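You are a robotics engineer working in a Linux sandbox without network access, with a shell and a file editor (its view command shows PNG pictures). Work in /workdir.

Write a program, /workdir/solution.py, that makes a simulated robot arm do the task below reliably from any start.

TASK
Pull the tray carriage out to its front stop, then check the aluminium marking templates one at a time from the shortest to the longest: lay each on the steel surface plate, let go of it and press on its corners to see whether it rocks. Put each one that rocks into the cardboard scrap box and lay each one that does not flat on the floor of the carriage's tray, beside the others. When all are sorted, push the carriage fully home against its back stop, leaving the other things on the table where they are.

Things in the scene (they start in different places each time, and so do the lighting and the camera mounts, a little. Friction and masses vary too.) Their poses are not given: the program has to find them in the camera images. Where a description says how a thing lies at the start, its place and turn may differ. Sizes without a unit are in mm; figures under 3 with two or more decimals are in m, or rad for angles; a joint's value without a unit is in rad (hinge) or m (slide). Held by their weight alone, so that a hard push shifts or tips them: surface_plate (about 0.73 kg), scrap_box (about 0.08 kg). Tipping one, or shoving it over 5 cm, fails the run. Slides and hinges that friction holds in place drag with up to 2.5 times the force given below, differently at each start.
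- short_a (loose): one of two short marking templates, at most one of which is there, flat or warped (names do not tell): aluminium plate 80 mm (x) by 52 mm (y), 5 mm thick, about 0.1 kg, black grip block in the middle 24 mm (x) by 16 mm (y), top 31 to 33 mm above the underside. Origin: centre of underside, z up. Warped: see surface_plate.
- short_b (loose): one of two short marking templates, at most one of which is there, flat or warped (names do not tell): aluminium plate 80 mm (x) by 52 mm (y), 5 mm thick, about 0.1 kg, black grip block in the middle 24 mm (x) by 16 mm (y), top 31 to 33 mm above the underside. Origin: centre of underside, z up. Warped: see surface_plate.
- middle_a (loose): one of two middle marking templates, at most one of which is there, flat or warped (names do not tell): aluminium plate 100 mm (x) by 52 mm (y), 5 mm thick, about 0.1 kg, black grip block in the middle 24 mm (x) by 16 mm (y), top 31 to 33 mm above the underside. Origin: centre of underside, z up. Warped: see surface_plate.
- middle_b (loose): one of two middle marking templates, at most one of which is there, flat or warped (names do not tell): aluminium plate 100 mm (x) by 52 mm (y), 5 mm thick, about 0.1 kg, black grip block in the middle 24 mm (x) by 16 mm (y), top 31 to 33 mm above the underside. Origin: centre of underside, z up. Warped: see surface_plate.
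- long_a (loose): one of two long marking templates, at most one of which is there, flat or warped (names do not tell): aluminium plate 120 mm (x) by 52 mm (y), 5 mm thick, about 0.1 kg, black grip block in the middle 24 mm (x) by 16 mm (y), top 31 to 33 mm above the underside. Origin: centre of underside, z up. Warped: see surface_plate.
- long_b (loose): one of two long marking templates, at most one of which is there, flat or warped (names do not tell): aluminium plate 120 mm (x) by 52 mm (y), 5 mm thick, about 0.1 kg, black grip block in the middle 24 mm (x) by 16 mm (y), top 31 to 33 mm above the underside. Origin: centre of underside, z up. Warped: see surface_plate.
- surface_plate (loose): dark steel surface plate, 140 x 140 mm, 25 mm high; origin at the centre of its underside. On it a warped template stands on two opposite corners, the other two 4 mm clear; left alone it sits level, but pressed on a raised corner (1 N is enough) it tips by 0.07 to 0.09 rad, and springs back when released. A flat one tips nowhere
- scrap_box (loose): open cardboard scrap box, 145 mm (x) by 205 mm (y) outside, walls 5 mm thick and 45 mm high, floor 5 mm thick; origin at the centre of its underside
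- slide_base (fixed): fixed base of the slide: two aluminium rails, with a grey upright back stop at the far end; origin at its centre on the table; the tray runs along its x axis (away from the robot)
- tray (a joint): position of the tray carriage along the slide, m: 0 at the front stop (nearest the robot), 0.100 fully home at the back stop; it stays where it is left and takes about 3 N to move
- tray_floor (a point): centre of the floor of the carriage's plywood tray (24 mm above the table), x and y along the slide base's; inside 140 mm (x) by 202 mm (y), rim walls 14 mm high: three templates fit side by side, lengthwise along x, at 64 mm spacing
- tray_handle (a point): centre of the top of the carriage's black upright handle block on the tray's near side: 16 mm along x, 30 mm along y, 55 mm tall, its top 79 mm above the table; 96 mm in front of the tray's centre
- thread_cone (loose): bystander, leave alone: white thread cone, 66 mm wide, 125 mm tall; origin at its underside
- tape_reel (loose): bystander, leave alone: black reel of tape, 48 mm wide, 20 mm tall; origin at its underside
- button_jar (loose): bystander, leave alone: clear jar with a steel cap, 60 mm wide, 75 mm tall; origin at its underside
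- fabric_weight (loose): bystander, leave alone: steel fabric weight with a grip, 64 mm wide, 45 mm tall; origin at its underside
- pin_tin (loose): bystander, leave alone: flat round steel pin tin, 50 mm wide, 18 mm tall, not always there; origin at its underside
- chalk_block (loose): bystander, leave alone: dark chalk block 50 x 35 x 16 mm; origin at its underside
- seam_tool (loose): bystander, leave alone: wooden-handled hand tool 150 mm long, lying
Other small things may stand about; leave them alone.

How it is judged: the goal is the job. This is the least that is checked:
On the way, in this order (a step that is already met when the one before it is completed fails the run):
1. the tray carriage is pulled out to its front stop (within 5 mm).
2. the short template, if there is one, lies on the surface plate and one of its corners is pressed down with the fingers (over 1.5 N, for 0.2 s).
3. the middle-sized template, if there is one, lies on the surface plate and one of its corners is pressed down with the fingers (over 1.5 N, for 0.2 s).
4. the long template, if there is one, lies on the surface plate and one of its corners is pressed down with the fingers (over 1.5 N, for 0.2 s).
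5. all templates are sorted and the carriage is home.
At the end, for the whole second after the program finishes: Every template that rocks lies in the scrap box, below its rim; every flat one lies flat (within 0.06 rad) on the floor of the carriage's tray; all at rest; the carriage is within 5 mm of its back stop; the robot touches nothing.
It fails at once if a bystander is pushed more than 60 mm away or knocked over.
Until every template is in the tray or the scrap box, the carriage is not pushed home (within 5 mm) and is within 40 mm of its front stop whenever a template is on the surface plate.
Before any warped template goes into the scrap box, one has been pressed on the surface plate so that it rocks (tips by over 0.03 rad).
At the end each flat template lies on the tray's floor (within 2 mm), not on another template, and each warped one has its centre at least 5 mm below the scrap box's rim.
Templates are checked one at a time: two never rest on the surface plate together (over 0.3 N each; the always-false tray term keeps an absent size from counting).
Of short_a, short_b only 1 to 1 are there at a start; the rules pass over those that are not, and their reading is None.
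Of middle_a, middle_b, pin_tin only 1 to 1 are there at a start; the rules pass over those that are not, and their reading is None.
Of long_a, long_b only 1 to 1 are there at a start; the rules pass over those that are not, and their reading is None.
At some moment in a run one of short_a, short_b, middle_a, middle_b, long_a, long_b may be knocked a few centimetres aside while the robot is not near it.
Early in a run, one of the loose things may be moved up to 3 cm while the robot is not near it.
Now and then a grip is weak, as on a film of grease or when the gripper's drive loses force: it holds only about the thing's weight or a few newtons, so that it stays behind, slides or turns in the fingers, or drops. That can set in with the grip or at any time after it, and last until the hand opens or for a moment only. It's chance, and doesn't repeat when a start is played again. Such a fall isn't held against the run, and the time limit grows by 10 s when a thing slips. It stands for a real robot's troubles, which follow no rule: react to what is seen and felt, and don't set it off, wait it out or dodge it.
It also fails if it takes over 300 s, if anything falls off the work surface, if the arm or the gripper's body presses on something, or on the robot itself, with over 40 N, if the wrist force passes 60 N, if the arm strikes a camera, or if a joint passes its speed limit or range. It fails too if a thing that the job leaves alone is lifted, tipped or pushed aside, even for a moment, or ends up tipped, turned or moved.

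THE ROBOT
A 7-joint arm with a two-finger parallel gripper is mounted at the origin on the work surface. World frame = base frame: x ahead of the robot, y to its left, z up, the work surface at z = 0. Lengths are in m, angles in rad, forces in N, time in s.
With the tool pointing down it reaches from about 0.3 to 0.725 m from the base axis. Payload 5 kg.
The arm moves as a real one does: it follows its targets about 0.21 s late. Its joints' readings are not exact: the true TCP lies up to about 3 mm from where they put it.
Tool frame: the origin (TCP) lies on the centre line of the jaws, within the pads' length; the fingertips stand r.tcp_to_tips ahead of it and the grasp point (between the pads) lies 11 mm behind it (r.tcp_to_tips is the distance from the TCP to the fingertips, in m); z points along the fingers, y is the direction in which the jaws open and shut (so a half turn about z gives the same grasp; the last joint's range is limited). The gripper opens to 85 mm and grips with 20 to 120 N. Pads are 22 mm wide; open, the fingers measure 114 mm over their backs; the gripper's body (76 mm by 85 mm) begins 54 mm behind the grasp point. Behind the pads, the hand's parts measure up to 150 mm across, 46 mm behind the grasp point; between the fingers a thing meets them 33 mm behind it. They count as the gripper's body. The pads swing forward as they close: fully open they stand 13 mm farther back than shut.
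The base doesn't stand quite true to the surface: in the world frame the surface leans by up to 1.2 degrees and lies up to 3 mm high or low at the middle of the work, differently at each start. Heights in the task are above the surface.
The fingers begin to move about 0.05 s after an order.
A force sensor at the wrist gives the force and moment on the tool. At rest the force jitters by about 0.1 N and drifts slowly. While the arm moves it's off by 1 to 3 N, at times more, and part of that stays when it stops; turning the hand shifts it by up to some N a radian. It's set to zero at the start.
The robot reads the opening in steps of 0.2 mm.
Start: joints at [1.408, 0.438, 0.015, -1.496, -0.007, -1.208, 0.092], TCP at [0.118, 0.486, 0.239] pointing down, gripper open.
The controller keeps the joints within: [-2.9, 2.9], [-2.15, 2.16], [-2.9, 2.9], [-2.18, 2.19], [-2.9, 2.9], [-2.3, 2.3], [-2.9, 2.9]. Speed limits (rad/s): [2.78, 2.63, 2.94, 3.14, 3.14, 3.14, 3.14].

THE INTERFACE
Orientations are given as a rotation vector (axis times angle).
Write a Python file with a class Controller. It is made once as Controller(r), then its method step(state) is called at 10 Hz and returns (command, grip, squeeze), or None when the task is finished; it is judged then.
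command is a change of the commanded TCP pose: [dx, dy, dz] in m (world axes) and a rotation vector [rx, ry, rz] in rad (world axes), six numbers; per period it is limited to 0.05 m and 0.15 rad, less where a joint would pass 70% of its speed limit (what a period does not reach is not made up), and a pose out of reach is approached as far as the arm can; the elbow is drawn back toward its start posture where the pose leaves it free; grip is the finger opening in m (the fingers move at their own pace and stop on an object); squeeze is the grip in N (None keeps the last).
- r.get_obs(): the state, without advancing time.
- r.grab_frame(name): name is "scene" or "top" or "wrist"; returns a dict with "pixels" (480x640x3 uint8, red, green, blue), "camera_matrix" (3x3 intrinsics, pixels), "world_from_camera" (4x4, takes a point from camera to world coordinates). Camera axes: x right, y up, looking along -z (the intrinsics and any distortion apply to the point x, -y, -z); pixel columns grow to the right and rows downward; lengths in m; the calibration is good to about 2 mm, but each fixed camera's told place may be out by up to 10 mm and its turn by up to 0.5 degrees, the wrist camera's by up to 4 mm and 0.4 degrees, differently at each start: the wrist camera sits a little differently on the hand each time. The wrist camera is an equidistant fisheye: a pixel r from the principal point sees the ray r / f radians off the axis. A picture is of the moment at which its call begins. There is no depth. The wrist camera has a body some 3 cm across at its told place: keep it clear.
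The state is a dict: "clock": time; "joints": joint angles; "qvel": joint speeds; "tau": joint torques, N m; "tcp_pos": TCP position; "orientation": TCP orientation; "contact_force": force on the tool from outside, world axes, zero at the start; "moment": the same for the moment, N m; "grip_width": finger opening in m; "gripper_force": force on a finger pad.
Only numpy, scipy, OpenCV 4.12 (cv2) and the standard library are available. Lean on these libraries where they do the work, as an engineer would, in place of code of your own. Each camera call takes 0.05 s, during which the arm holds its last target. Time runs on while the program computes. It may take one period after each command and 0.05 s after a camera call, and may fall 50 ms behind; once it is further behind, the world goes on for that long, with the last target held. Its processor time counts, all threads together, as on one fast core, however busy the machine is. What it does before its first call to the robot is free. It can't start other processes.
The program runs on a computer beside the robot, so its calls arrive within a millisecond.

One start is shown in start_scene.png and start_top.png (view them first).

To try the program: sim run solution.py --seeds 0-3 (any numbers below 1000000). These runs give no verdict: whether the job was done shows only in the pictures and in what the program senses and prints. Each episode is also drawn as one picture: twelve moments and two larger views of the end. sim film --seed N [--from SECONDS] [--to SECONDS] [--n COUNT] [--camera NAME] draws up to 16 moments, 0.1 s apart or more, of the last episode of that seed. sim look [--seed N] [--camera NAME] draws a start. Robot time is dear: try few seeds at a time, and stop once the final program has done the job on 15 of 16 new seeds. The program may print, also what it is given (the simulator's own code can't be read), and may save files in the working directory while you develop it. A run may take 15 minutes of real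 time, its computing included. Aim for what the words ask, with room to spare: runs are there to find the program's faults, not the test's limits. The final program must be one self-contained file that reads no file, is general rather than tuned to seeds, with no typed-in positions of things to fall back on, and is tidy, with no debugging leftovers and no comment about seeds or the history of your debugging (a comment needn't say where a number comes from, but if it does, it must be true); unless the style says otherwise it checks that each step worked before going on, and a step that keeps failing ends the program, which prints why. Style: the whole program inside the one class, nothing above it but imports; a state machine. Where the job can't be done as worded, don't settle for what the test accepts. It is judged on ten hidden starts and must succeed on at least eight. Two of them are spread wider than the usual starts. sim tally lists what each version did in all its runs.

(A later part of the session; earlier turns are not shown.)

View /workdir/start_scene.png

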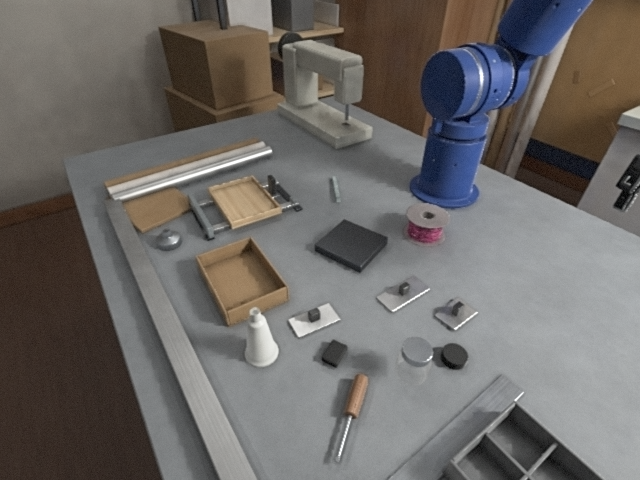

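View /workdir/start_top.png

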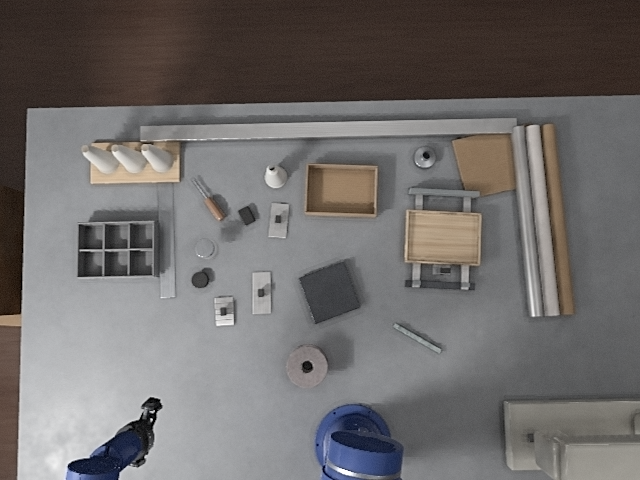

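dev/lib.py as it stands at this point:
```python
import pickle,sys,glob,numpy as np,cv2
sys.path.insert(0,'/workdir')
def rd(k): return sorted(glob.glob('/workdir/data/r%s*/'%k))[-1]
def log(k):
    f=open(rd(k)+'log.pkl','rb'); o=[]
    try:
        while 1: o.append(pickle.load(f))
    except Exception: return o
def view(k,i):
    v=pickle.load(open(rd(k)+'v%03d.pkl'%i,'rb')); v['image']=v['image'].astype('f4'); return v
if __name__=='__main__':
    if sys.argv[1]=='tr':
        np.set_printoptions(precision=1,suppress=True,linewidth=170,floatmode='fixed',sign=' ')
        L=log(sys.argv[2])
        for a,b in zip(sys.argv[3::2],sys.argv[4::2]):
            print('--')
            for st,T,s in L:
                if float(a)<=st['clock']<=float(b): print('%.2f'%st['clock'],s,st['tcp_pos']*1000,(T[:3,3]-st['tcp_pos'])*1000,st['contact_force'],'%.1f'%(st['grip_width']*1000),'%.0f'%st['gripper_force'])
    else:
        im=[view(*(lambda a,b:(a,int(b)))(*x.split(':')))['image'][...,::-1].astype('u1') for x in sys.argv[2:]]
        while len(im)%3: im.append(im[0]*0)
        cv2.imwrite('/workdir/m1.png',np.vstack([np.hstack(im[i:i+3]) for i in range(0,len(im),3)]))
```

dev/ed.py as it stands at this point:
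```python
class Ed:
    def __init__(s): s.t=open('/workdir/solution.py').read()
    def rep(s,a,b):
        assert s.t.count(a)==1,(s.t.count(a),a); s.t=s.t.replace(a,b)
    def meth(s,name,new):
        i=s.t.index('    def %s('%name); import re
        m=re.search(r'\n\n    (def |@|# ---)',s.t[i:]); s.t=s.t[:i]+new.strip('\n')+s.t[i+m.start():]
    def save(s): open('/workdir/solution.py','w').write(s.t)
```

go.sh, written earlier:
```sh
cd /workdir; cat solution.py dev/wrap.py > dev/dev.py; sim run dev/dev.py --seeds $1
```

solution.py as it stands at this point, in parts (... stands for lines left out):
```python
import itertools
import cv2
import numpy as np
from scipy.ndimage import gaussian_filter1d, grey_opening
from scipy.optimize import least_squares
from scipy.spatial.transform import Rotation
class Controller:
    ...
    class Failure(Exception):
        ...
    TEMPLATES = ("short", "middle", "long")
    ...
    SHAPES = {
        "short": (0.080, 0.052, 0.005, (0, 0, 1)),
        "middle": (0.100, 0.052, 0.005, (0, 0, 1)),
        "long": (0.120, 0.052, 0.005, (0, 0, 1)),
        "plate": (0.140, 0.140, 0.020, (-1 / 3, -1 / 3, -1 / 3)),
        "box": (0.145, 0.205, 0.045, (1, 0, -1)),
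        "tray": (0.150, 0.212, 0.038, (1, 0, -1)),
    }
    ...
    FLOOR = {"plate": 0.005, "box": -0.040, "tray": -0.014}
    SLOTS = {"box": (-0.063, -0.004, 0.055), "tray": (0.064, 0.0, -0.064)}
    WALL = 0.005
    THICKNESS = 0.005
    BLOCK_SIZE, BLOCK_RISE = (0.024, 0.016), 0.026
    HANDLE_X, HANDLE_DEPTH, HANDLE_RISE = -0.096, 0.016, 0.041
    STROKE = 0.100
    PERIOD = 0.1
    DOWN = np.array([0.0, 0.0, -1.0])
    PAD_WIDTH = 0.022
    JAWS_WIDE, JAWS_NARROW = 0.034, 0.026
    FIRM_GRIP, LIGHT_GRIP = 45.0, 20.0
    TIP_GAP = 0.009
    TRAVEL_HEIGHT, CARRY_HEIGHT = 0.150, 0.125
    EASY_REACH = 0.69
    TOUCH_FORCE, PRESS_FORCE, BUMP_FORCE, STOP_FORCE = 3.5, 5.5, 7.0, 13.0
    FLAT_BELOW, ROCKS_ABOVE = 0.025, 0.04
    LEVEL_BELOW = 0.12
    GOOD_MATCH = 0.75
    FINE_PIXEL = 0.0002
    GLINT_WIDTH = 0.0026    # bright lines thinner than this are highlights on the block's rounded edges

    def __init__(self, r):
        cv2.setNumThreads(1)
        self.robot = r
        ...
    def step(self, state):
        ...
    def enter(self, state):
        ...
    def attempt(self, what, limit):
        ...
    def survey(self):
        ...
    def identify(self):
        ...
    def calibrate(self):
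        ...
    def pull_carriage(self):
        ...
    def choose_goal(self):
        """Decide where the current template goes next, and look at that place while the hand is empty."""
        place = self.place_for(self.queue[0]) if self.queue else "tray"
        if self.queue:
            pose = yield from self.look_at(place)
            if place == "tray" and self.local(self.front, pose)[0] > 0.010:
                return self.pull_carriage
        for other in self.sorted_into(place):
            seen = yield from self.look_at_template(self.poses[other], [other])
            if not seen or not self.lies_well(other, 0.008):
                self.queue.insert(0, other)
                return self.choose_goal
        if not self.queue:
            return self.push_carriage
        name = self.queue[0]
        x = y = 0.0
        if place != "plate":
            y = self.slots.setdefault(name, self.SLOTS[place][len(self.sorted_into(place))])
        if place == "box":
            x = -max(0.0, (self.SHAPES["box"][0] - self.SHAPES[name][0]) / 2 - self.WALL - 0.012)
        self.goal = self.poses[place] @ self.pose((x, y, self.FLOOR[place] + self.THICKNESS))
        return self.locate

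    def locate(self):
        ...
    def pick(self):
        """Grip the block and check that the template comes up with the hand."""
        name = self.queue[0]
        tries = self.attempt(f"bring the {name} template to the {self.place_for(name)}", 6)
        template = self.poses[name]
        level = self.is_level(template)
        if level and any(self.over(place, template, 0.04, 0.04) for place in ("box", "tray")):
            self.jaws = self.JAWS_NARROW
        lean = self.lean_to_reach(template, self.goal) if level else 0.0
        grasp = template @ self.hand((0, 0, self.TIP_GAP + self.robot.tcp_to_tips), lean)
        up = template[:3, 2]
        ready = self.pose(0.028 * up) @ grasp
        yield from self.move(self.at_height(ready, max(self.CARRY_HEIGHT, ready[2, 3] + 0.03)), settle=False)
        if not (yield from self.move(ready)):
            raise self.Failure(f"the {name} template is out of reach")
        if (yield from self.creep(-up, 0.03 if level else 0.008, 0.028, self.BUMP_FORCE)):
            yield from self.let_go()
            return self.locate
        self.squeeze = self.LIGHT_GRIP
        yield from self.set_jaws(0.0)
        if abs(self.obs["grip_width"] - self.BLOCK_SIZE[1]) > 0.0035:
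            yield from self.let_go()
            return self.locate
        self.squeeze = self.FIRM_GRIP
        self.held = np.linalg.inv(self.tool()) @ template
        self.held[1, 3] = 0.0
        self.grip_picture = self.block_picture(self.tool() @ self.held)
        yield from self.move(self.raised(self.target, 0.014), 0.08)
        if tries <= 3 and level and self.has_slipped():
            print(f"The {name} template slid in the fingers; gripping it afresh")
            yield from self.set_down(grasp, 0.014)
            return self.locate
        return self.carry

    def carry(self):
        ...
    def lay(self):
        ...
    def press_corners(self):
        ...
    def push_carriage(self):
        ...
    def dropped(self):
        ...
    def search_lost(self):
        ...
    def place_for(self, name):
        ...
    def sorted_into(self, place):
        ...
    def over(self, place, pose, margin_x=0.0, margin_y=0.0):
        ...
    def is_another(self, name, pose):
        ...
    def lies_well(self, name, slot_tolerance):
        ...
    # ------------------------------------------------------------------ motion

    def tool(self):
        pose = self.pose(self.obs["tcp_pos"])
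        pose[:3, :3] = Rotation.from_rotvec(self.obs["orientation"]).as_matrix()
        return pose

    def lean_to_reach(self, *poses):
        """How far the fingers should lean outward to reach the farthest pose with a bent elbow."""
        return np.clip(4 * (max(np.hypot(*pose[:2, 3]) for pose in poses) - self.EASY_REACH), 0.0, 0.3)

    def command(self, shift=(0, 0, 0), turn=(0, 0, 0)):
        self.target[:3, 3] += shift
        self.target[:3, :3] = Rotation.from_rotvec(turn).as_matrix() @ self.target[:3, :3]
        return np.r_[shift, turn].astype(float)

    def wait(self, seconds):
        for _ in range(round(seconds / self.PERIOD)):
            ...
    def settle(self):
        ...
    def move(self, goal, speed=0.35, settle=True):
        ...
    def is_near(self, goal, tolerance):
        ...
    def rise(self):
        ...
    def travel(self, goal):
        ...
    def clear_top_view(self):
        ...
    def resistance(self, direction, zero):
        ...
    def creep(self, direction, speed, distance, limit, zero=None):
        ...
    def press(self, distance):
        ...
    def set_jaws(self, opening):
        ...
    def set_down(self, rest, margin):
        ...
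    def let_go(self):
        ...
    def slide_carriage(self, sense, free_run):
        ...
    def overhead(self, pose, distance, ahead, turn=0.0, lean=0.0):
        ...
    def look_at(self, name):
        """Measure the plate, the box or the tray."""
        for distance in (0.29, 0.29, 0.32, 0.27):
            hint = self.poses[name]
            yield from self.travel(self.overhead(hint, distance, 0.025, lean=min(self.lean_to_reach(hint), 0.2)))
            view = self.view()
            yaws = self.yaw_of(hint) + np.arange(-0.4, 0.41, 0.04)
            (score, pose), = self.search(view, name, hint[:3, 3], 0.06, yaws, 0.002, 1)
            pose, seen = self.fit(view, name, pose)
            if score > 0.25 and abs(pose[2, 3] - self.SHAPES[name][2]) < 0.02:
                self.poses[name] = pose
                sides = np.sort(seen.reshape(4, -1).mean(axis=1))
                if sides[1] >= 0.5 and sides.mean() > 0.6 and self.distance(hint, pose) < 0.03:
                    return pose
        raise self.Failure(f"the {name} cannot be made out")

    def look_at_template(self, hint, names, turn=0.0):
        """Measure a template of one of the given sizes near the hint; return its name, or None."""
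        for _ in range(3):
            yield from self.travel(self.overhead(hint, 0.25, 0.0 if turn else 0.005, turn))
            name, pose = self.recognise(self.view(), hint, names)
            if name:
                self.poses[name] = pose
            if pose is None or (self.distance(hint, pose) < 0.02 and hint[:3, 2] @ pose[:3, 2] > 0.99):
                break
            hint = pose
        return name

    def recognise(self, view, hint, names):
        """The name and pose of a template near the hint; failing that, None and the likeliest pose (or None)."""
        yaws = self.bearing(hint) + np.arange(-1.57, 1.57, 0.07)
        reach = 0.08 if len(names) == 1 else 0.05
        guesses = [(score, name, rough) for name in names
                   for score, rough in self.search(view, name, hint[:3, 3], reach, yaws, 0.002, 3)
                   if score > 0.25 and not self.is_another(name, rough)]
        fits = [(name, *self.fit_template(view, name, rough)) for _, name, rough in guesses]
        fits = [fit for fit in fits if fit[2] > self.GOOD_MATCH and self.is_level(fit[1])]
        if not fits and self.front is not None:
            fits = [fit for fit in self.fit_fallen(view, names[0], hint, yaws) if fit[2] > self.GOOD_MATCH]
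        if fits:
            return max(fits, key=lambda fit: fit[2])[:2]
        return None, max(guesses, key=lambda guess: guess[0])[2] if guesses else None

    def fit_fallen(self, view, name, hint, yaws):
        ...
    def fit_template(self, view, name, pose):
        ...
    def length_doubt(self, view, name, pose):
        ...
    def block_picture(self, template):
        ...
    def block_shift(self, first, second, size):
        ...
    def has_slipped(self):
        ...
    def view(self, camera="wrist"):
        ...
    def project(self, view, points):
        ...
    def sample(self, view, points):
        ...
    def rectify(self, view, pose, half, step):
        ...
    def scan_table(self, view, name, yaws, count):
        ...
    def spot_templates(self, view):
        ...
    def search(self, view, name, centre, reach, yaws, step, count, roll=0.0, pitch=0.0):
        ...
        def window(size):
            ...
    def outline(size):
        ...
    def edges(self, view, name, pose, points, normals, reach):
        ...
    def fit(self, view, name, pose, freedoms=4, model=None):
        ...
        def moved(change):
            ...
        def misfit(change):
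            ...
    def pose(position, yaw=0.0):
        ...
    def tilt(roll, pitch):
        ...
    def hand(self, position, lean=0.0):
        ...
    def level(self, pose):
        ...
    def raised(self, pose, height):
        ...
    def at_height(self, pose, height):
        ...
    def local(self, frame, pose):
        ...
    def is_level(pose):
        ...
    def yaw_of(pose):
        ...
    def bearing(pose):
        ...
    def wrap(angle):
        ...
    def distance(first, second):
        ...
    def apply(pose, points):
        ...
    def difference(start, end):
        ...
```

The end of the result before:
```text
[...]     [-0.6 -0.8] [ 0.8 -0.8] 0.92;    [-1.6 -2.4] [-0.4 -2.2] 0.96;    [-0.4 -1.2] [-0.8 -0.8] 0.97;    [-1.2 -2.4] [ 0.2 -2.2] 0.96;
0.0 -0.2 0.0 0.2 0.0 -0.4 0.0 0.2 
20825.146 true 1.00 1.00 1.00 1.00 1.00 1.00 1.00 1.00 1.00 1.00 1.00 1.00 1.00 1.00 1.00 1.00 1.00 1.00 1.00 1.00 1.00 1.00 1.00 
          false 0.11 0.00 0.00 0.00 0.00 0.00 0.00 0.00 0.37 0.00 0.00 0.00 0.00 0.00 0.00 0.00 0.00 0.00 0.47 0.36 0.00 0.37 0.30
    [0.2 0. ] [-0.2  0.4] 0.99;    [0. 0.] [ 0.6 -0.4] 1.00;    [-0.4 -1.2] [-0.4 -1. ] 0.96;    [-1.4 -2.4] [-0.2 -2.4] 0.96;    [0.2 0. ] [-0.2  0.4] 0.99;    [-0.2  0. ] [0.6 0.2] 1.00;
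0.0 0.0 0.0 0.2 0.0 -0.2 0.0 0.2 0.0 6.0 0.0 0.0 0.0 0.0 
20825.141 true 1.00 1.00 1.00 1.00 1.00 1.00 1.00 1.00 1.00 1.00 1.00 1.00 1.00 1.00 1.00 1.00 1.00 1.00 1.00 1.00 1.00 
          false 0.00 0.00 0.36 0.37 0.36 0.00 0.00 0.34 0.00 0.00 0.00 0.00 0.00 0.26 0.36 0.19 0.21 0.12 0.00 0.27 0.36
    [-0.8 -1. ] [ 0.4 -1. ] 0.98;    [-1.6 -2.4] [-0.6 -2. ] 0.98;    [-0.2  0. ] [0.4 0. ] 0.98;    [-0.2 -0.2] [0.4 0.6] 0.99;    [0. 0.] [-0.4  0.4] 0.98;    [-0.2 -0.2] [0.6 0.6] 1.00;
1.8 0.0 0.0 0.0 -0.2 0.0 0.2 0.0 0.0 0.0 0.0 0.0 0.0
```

```bash
cd /workdir; cat > dev/drop.py <<'E'

_B2=Controller
class Controller(_B2):
    _open=0; _done=None
    def hook(s,st,out):
        if s._done is None: s._done=set(); s._rng=np.random.default_rng(int(_tm.time()*1000)); s._d=s._rng.uniform(-.01,.03)
        if out is None: return out
        if s._open>0:
            s._open-=1; return out[0],0.03,out[2]
        if s.state.__name__=='carry' and len(s._done)<3 and st['tcp_pos'][2]>.11:
            n=s.queue[0]; p=s.place_for(n); key=(n,p)
            if key not in s._done and (p!='plate' or not any(k[1]=='plate' for k in s._done)) and s.over(p,s.tool(),s._d+.03,s._d+.03):
                s._done.add(key); s._open=2; s._d=s._rng.uniform(-.01,.03); print('DEV DROP',key,st['clock']); return out[0],0.03,out[2]
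        return out
E
cat solution.py dev/wrap.py dev/drop.py > dev/dev2.py; sim run dev/dev2.py --seeds 3,7,19
```

```text
seed 3: stopped at 0.00 s: the program stopped with an error, or used up its computing time (0.0 s)
  peaks (forces smoothed over 0.04 s; joint_speed as a share of its limit): {'wrist_N': 0.0, 'joint_speed': 0.0}
  printed:
    Traceback (most recent call last):
      File "/workdir/dev/dev2.py", line 823, in __init__
        s._dir='/workdir/data/r%.3f'%(_tm.time()%100000); _os.makedirs(s._dir); print(s._dir)
                                                          ~~~~~~~~~~~~^^^^^^^^
    FileExistsError: [Errno 17] File exists: '/workdir/data/r21197.154'
seed 7: ran (157.19 s, 3.19 s of it while the program computed)
  peaks (forces smoothed over 0.04 s; joint_speed as a share of its limit): {'wrist_N': 22.89, 'joint_speed': 0.67}
  printed:
    /workdir/data/r21197.214
    Templates: short, middle, long
    DEV DROP ('short', 'plate') 39.7167
    The short template slipped out of the fingers
    The short template tips by 0.005 rad: it is flat
    DEV DROP ('short', 'tray') 80.9167
    The short template slipped out of the fingers
    The short template lies in the tray
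    The middle template tips by 0.087 rad: it rocks
    DEV DROP ('middle', 'box') 140.3167
    The middle template slipped out of the fingers
    Giving up in pick: the middle template is out of reach
    t=155.9 mount [0.0012 0.0013 0.0004] {'bring the short template to the plate': 2, 'bring the short template to the tray': 2, 'bring the middle template to the box': 2} {'pull_carriage': 21, 'pick': 23, 'lay': 22, 'press_corners': 23}
seed 19: ran (77.84 s, 6.74 s of it while the program computed)
  peaks (forces smoothed over 0.04 s; joint_speed as a share of its limit): {'wrist_N': 23.66, 'joint_speed': 0.39}
  printed:
    /workdir/data/r21197.154
    Templates: short, middle, long
    DEV DROP ('short', 'plate') 39.1
    The short template slipped out of the fingers
    Giving up in search_lost: could not find the short template in 3 tries
    t=75.5 mount [0.0017 0.001  0.0003] {'find the short template': 4} {'pull_carriage': 24, 'pick': 10}
seed 7 drawn, picture: /workdir/pics/film_11_7.png
seed 19 drawn, picture: /workdir/pics/film_11_19.png
3 run
```

```bash
cd /workdir; sed -i "s|'/workdir/data/r%.3f'%(_tm.time()%100000)|'/workdir/data/r%d_%s'%(_tm.time()%100000,_os.urandom(2).hex())|" dev/wrap.py; grep -v -E "shift|creep" data/r21197.214/ev.txt | sed -n '14,200p'; tail -25 data/r21197.154/ev.txt; python3 dev/lib.py tr 21197.214 150 156 | awk 'NR%3==0'
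```

View /workdir/pics/film_11_19.png

View /workdir/pics/film_11_7.png

```text
  33.2   rec v9 ['short'] -> short [0.4591 0.3305 0.0091] -0.185 tilt 0.00 ['1.00s'] 1
  33.2 == pick
  37.4 == carry
  40.2 == dropped
  40.6 == choose_goal
  41.8   fit v12 plate [ 0.4351 -0.0015  0.0209] -0.024 [1.  1.  0.3 1. ]
  41.8 == locate
  42.8   rec v13 ['short'] -> short [0.4429 0.0568 0.0313] -0.215 tilt 0.00 ['1.00s', '0.59s', '0.12s'] 3
  44.0   rec v14 ['short'] -> short [0.4429 0.057  0.0307] -0.217 tilt 0.00 ['1.00s', '0.37s', '0.12s'] 3
  44.0 == pick
  48.1 == carry
  49.8 == lay
  55.0 == locate
  56.7   rec v18 ['short'] -> short [ 0.4356 -0.0004  0.0303] -0.015 tilt 0.00 ['0.97s', '0.45s', '0.19s'] 3
  56.7 == press_corners
  69.5 == choose_goal
  72.7   fit v25 tray [ 0.5179 -0.2558  0.0343] -0.030 [1. 1. 1. 1.]
  72.7 == locate
  75.3   rec v26 ['short'] -> short [ 0.4347 -0.0005  0.0302] -0.010 tilt 0.00 ['1.00s', '0.48s', '0.34s'] 3
  75.3 == pick
  79.3 == carry
  81.4 == dropped
  81.8 == choose_goal
  82.9   fit v29 tray [ 0.5179 -0.2559  0.0344] -0.031 [1. 1. 1. 1.]
  82.9 == locate
  84.1   rec v30 ['short'] -> short [ 0.5064 -0.1835  0.0251] -0.032 tilt 0.00 ['1.00s', '0.34s'] 2
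  84.1 == pick
  88.0 == carry
  89.3 == lay
  94.7 == locate
  96.4   rec v34 ['short'] -> short [ 0.5196 -0.1913  0.0248] -0.026 tilt 0.00 ['1.00s', '0.20s'] 2
  96.4 == choose_goal
  98.7   fit v35 plate [ 0.4349 -0.0022  0.0195] -0.020 [1. 1. 1. 1.]
  98.7 == locate
 100.4   rec v36 ['middle'] -> middle [0.4905 0.1804 0.0083] -0.364 tilt 0.00 ['1.00m'] 1
 101.5   rec v37 ['middle'] -> middle [0.4907 0.1803 0.0083] -0.362 tilt 0.00 ['1.00m'] 1
 101.5 == pick
 105.6 == carry
 108.9 == lay
 113.8 == locate
 115.6   rec v41 ['middle'] -> middle [ 0.4349 -0.0015  0.0312] -0.019 tilt 0.00 ['1.00m', '0.18m', '0.08m'] 3
 115.6 == press_corners
 128.8 == choose_goal
 132.2   fit v48 box [0.7066 0.0692 0.046 ] 0.042 [1. 1. 1. 1.]
 132.2 == locate
 134.3   rec v49 ['middle'] -> middle [ 0.4326 -0.0019  0.0312] -0.023 tilt 0.00 ['0.97m', '0.29m', '0.25m'] 3
 134.3 == pick
 138.4 == carry
 140.8 == dropped
 141.2 == choose_goal
 142.5   fit v52 box [0.7065 0.0692 0.0461] 0.041 [1.   0.67 1.   1.  ]
 142.5 == locate
 143.6   rec v53 ['middle'] -> middle [0.6785 0.0047 0.0347] 0.258 tilt 0.42 ['1.00m', '1.00m', '1.00m', '1.00m'] 34
 149.5   rec v54 ['middle'] -> middle [0.6816 0.0039 0.0369] 0.258 tilt 0.42 ['1.00m', '1.00m', '1.00m', '1.00m'] 35
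 149.5 == pick
 155.9 == None
  12.9   rec v5 ['long'] -> long [0.5662 0.1543 0.0073] -0.126 tilt 0.00 ['1.00l'] 1
  12.9 == pull_carriage
  16.1   fit v6 tray [ 0.5449 -0.2437  0.034 ] -0.016 [1. 1. 1. 1.]
  26.1   creep True v 0.009 went 54.5 of 114.0 [ 0.4205 -0.2401  0.0653]
  28.4   fit v7 tray [ 0.4987 -0.2434  0.0343] -0.015 [1. 1. 1. 1.]
  28.4 == choose_goal
  31.1   fit v8 plate [0.4281 0.0401 0.0186] -0.082 [1.   1.   0.67 0.97]
  31.1 == locate
  33.5   rec v9 ['short'] -> short [0.4272 0.238  0.0038] -0.170 tilt 0.00 ['1.00s'] 1
  33.5 == pick
  37.6   shift [0. 0.]
  37.6 == carry
  39.6 == dropped
  40.0 == choose_goal
  41.0   fit v12 plate [0.4282 0.04   0.0187] -0.083 [1.  1.  0.5 1. ]
  41.0 == locate
  42.0   rec v13 ['short'] -> None ['0.44s', '0.44s', '0.43s', '0.41s'] 32
  42.0 == search_lost
  52.3   rec v15 ['short'] -> None [ 0.624 -0.188  0.005] -0.024 tilt 0.00 ['0.54s', '0.50s', '0.49s', '0.46s'] 33
  52.3 == search_lost
  63.9   rec v17 ['short'] -> None [ 0.624  -0.1885  0.005 ] -0.028 tilt 0.00 ['0.38s', '0.38s', '0.38s', '0.37s'] 35
  63.9 == search_lost
  75.5   rec v19 ['short'] -> None [ 0.624 -0.188  0.005] -0.024 tilt 0.00 ['0.67s', '0.64s', '0.64s', '0.52s'] 34
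  75.5 == search_lost
  75.5 == None
150.79 pick [637.8 -11.8 165.1] [ 30.8   6.2 -20.5] [-0.0 -0.7 -0.4] 34.0 0
151.09 pick [637.3  -9.6 154.4] [ 62.3  10.0 -29.4] [-0.2 -0.8 -0.6] 34.0 0
151.39 pick [ 648.3    5.1  126.6] [ 51.3  -4.7 -32.1] [ 0.3  0.5 -0.4] 34.0 0
151.69 pick [647.0  -4.9  94.2] [ 52.6   5.3 -16.3] [ 0.1 -0.4 -0.5] 34.0 0
151.99 pick [644.0  -7.0  76.4] [ 55.6   7.4   1.6] [ 0.2 -0.6 -0.8] 34.0 0
152.29 pick [649.2  -3.7  79.4] [50.4  4.1 -1.4] [-0.1 -0.6 -0.4] 34.0 0
152.59 pick [650.6  -3.6  80.4] [49.0  4.0 -2.5] [ 0.1 -0.6 -0.7] 34.0 0
152.89 pick [650.9  -3.6  80.6] [48.7  3.9 -2.7] [ 0.1 -0.5 -0.7] 34.0 0
153.19 pick [651.3  -4.2  80.8] [16.7  2.1 -1.1] [-1.1  0.3 -1.4] 34.0 0
153.49 pick [ 654.2    4.0   80.2] [45.4 -3.6 -2.3] [ 0.0  0.1 -0.8] 34.0 0
153.79 pick [657.1  -1.2  80.9] [42.5  1.6 -2.9] [ 0.1 -0.8 -0.5] 34.0 0
154.09 pick [654.5  -2.2  81.7] [45.1  2.6 -3.7] [-0.0 -0.5 -0.4] 34.0 0
154.39 pick [653.9  -3.1  82.0] [45.6  3.5 -4.1] [-0.1 -0.7 -0.4] 34.0 0
154.69 pick [654.1  -2.1  82.3] [29.4  1.5 -2.9] [-0.3 -1.1 -0.7] 34.0 0
154.99 pick [655.9  -3.2  87.3] [43.7  3.6 -9.4] [ 0.0 -1.7 -0.1] 34.0 0
155.29 pick [652.1  -1.8  82.2] [47.5  2.2 -4.3] [-0.4 -0.1 -0.5] 34.0 0
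155.59 pick [655.6  -3.6  85.6] [44.0  4.0 -7.7] [ 0.2 -0.7 -0.4] 34.0 0
155.89 None [656.0  -3.6  85.4] [ 0.0  0.0  0.0] [-0.2 -0.4 -0.5] 34.0 0
```

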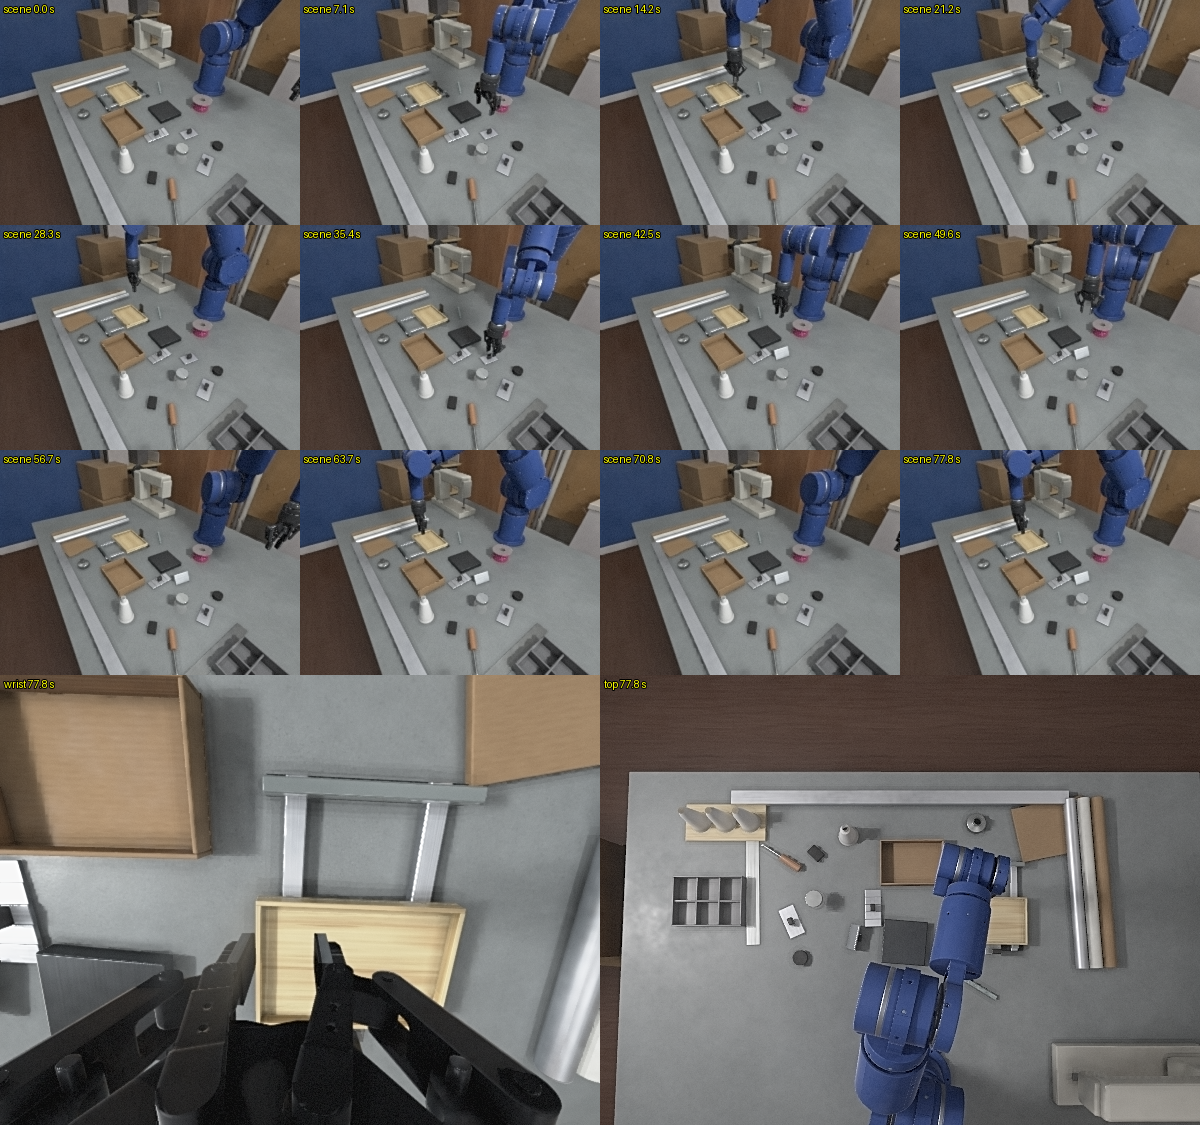

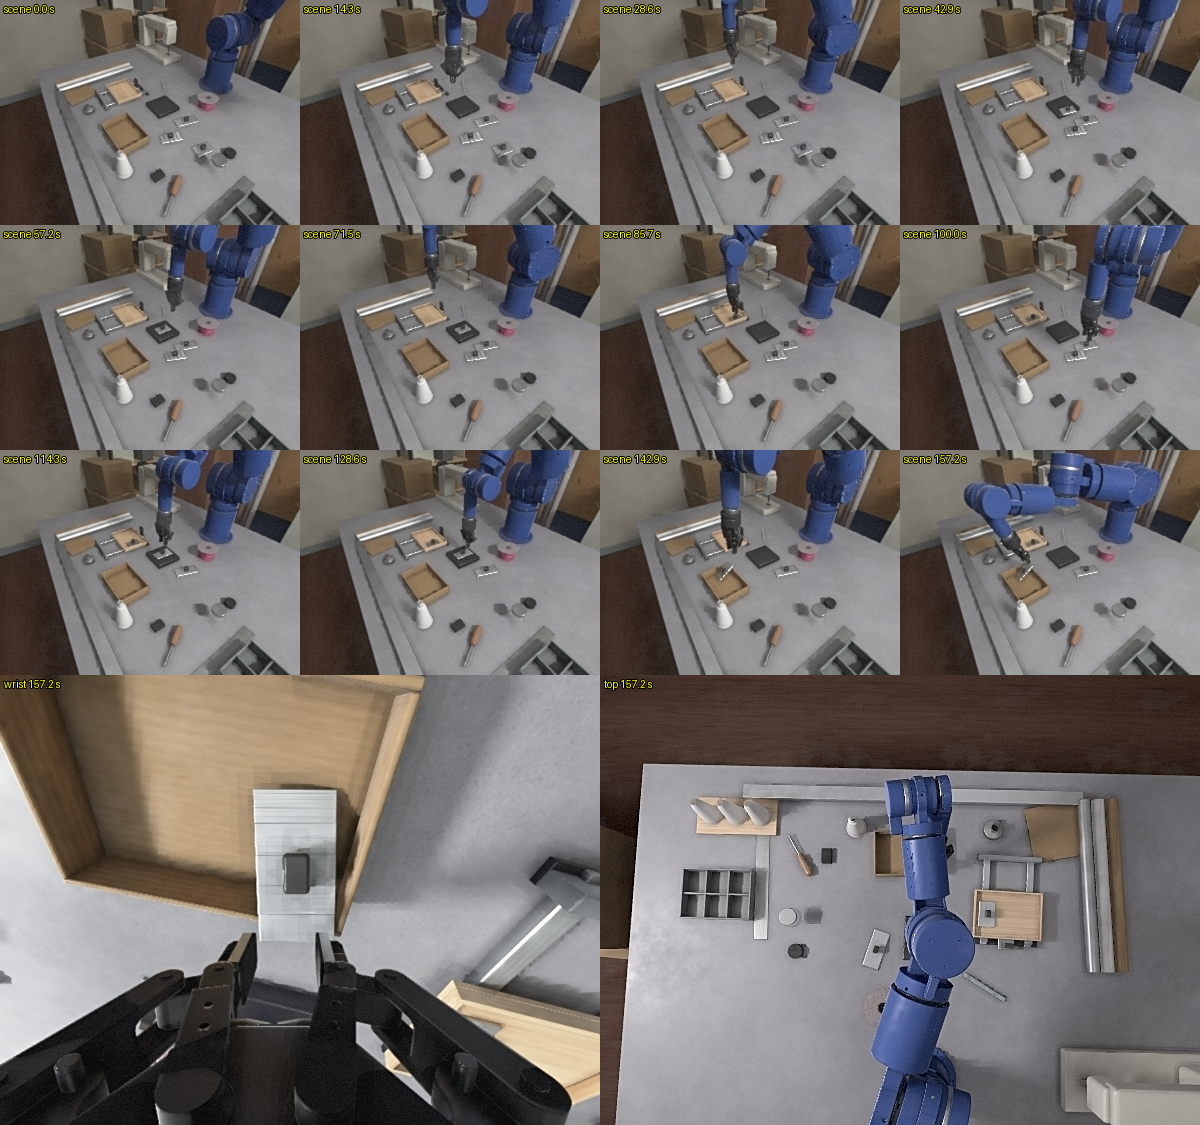

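```bash
cd /workdir; python3 - <<'E'
import sys; sys.path.insert(0,'dev')
from ed import Ed
e=Ed()
e.meth('lean_to_reach','''
    def lean_to_reach(self, *poses):
        """How far the fingers should lean outward from the poses' own z axes to reach them with a bent elbow."""
        return np.clip(max(4 * (np.hypot(*pose[:2, 3]) - self.EASY_REACH) - np.arcsin(pose[2, 0])
                           for pose in poses), 0.0, 0.5)
''')
e.rep("lean = self.lean_to_reach(template, self.goal) if level else 0.0","lean = self.lean_to_reach(template, self.goal)")
e.rep('''            yield from self.travel(self.overhead(hint, 0.25, 0.0 if turn else 0.005, turn))
''','''            lean = 0.0 if self.is_level(hint) else self.lean_to_reach(hint)
            yield from self.travel(self.overhead(hint, 0.25, 0.0 if turn else 0.005, turn, lean))
''')
e.rep('''        if tries <= 3 and level and self.has_slipped():
            print(f"The {name} template slid in the fingers; gripping it afresh")
''','''        if tries <= 4 and level and (self.obs["gripper_force"] < 0.4 * self.squeeze or self.has_slipped()):
            print(f"The grip on the {name} template is weak or has slid; gripping it afresh")
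''')
e.rep('''                self.queue.insert(0, other)
''','''                self.attempt("keep the sorted templates in place", 4)
                self.queue.insert(0, other)
''')
e.save()
E
cat solution.py dev/wrap.py dev/drop.py > dev/dev2.py; sim run dev/dev2.py --seeds 3,7,13
```

```text
seed 3: ran (91.87 s, 9.57 s of it while the program computed)
  peaks (forces smoothed over 0.04 s; joint_speed as a share of its limit): {'wrist_N': 22.41, 'joint_speed': 0.39}
  printed:
    /workdir/data/r21358_c6d6
    Templates: short, middle, long
    DEV DROP ('short', 'plate') 39.8917
    The short template slipped out of the fingers
    Giving up in search_lost: could not find the short template in 3 tries
    t=89.5 mount [0.0002 0.0007 0.0002] {'find the short template': 4} {'pull_carriage': 23}
seed 7: ran (105.68 s, 17.08 s of it while the program computed)
  peaks (forces smoothed over 0.04 s; joint_speed as a share of its limit): {'wrist_N': 21.15, 'joint_speed': 0.59}
  printed:
    /workdir/data/r21357_8bfc
    Templates: short, middle, long
    DEV DROP ('short', 'plate') 39.6917
    The short template slipped out of the fingers
    Giving up in search_lost: could not find the short template in 3 tries
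    t=103.3 mount [0.0012 0.0013 0.0004] {'find the short template': 4} {'pull_carriage': 21, 'pick': 13}
seed 13: ran (257.88 s, 6.63 s of it while the program computed)
  peaks (forces smoothed over 0.04 s; joint_speed as a share of its limit): {'wrist_N': 36.73, 'joint_speed': 0.38}
  printed:
    /workdir/data/r21357_033b
    Templates: short, middle, long
    DEV DROP ('short', 'plate') 36.7417
    The short template slipped out of the fingers
    The short template tips by 0.093 rad: it rocks
    DEV DROP ('short', 'box') 100.9083
    The short template slipped out of the fingers
    The short template lies in the box
    The middle template may have slid in the fingers; lowering it slowly
    The middle template tips by 0.090 rad: it rocks
    DEV DROP ('middle', 'box') 172.3917
    The middle template slipped out of the fingers
    The middle template lies in the box
    The long template tips by 0.008 rad: it is flat
    The long template lies in the tray
    All templates are sorted and the carriage is home
    t=256.5 mount [-0.0026  0.0002  0.0001] {'bring the short template to the plate': 2, 'find the short template': 2, 'bring the short template to the box': 2, 'bring the middle template to the box': 2} {'pull_carriage': 22, 'pick': 18, 'lay': 37, 'press_corners': 25, 'push_carriage': 26}
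seed 3 drawn, picture: /workdir/pics/film_14_3.png
seed 7 drawn, picture: /workdir/pics/film_14_7.png
seed 13 drawn, picture: /workdir/pics/film_14_13.png
3 run
```

```bash
cd /workdir; for k in 21358_c6d6 21357_8bfc 21357_033b; do grep -A7 dropped data/r$k/ev.txt | grep -E "rec|=="; echo; done; python3 dev/lib.py im 21358_c6d6:13 21357_8bfc:13 21357_033b:13
```

View /workdir/m1.png

```text
  40.4 == dropped
  40.8 == choose_goal
  41.7 == locate
  42.7   rec v13 ['short'] -> None ['0.53s', '0.52s', '0.50s', '0.42s'] 32
  42.7 == search_lost
  51.6   rec v15 ['short'] -> None [0.3325 0.3625 0.005 ] 0.015 tilt 0.00 ['0.60s', '0.59s', '0.58s', '0.54s'] 33
  57.4   rec v16 ['short'] -> None [ 0.64  -0.353  0.005] 0.018 tilt 0.00 ['0.70s', '0.66s', '0.50s', '0.50s'] 33

  40.2 == dropped
  40.6 == choose_goal
  41.7 == locate
  42.7   rec v13 ['short'] -> None ['0.49s', '0.48s', '0.47s', '0.46s'] 32
  42.7 == search_lost
  51.8   rec v15 ['short'] -> short [0.494  0.1786 0.0675] -0.387 tilt 0.67 ['0.77s', '0.71s', '0.70s', '0.64s'] 34
  54.5   rec v16 ['short'] -> None [0.486  0.1406 0.0675] -0.383 tilt 0.00 ['0.71s', '0.66s', '0.66s', '0.61s'] 35

  37.2 == dropped
  37.6 == choose_goal
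  39.2 == locate
  40.2   rec v13 ['short'] -> None ['0.55s', '0.47s', '0.44s', '0.43s'] 32
  40.2 == search_lost
  49.4   rec v15 ['short'] -> short [0.5593 0.1164 0.0071] 0.002 tilt 0.00 ['1.00s'] 1
  49.4 == locate
 101.4 == dropped
 101.8 == choose_goal
 103.8 == locate
 105.1   rec v35 ['short'] -> None [0.562  0.0161 0.005 ] 0.448 tilt 0.00 ['0.66s', '0.59s', '0.54s', '0.49s'] 33
 108.1   rec v36 ['short'] -> short [0.5503 0.011  0.0079] 0.443 tilt 0.00 ['1.00s'] 1
 108.1 == pick
 172.9 == dropped
 173.3 == choose_goal
 175.6   rec v59 ['short'] -> short [ 0.6642 -0.0283  0.0109] -0.062 tilt 0.00 ['1.00s', '0.28s', '0.18s'] 3
 175.6 == locate
 176.6   rec v60 ['middle'] -> None [0.6099 0.0111 0.005 ] -0.476 tilt 0.00 ['0.62m', '0.54m', '0.53m', '0.43m'] 34
 179.6   rec v61 ['middle'] -> middle [0.5548 0.039  0.0075] -0.463 tilt 0.00 ['1.00m', '0.19m'] 2
 180.7   rec v62 ['middle'] -> middle [0.5547 0.0386 0.0068] -0.465 tilt 0.00 ['1.00m', '0.36m', '0.16m'] 3
```

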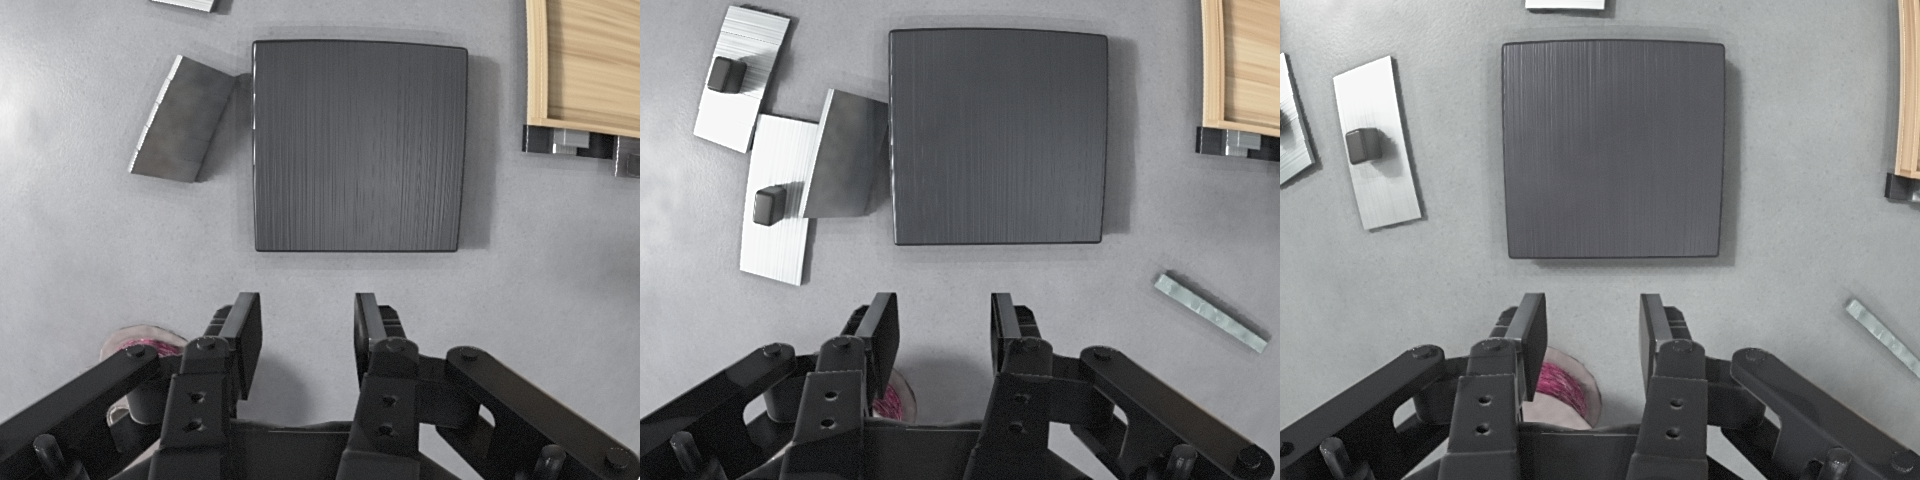

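```bash
cd /workdir; python3 - <<'E'
import sys; sys.path.insert(0,'dev')
from ed import Ed
e=Ed()
e.rep("hint, yaws) if fit[2] > self.GOOD_MATCH]","hint, yaws) if fit[2] > self.SURE_MATCH]")
e.rep("GOOD_MATCH = 0.75","GOOD_MATCH, SURE_MATCH = 0.75, 0.85")
e.rep('''            if name:
                self.poses[name] = pose
''','')
e.rep('''            hint = pose
        return name
''','''            hint = pose
        if name:
            self.poses[name] = pose
        return name
''')
e.save()
E
bash dev/go.sh 100-103 2>&1 | grep -v "lies in"
```

```text
seed 100: ran (196.32 s, 1.27 s of it while the program computed)
  peaks (forces smoothed over 0.04 s; joint_speed as a share of its limit): {'wrist_N': 27.94, 'joint_speed': 0.41}
  printed:
    /workdir/data/r21584_e128
    Templates: short, middle, long
    The short template tips by 0.009 rad: it is flat
    The middle template tips by 0.090 rad: it rocks
    The long template tips by 0.008 rad: it is flat
    All templates are sorted and the carriage is home
    t=195.0 mount [-0.0002  0.0031  0.0008] {} {'pull_carriage': 20, 'pick': 29, 'lay': 28, 'press_corners': 23, 'push_carriage': 19}
seed 101: ran (171.97 s, 1.32 s of it while the program computed)
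  peaks (forces smoothed over 0.04 s; joint_speed as a share of its limit): {'wrist_N': 25.13, 'joint_speed': 0.39}
  printed:
    /workdir/data/r21584_1f7b
    Templates: short, long
    The grip on the short template is weak or has slid; gripping it afresh
    The grip on the short template is weak or has slid; gripping it afresh
    The short template tips by 0.093 rad: it rocks
    The long template tips by 0.008 rad: it is flat
    All templates are sorted and the carriage is home
    t=170.6 mount [-0.0002  0.0027  0.0007] {'bring the short template to the plate': 3} {'pull_carriage': 22, 'pick': 16, 'lay': 24, 'press_corners': 25, 'push_carriage': 25}
seed 102: ran (152.23 s, 1.13 s of it while the program computed)
  peaks (forces smoothed over 0.04 s; joint_speed as a share of its limit): {'wrist_N': 24.73, 'joint_speed': 0.38}
  printed:
    /workdir/data/r21584_c388
    Templates: short, long
    The grip on the short template is weak or has slid; gripping it afresh
    The short template tips by 0.018 rad: it is flat
    The long template tips by 0.006 rad: it is flat
    All templates are sorted and the carriage is home
    t=150.9 mount [ 0.0003 -0.0008 -0.0002] {'bring the short template to the plate': 2} {'pull_carriage': 24, 'pick': 20, 'lay': 18, 'press_corners': 19, 'push_carriage': 25}
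seed 103: ran (233.5 s, 1.5 s of it while the program computed)
  peaks (forces smoothed over 0.04 s; joint_speed as a share of its limit): {'wrist_N': 30.37, 'joint_speed': 0.42}
  printed:
    /workdir/data/r21584_6d6d
    Templates: short, middle, long
    The short template tips by 0.093 rad: it rocks
    The middle template tips by 0.009 rad: it is flat
    The grip on the middle template is weak or has slid; gripping it afresh
    The grip on the middle template is weak or has slid; gripping it afresh
    The long template tips by 0.008 rad: it is flat
    All templates are sorted and the carriage is home
    t=232.2 mount [-0.002   0.0026  0.0007] {'tell whether the middle template rocks': 2, 'bring the middle template to the tray': 3} {'pull_carriage': 23, 'pick': 28, 'lay': 24, 'press_corners': 30, 'push_carriage': 23}
seed 100 drawn, picture: /workdir/pics/film_18_100.png
seed 101 drawn, picture: /workdir/pics/film_18_101.png
seed 102 drawn, picture: /workdir/pics/film_18_102.png
seed 103 drawn, picture: /workdir/pics/film_18_103.png
4 run
```

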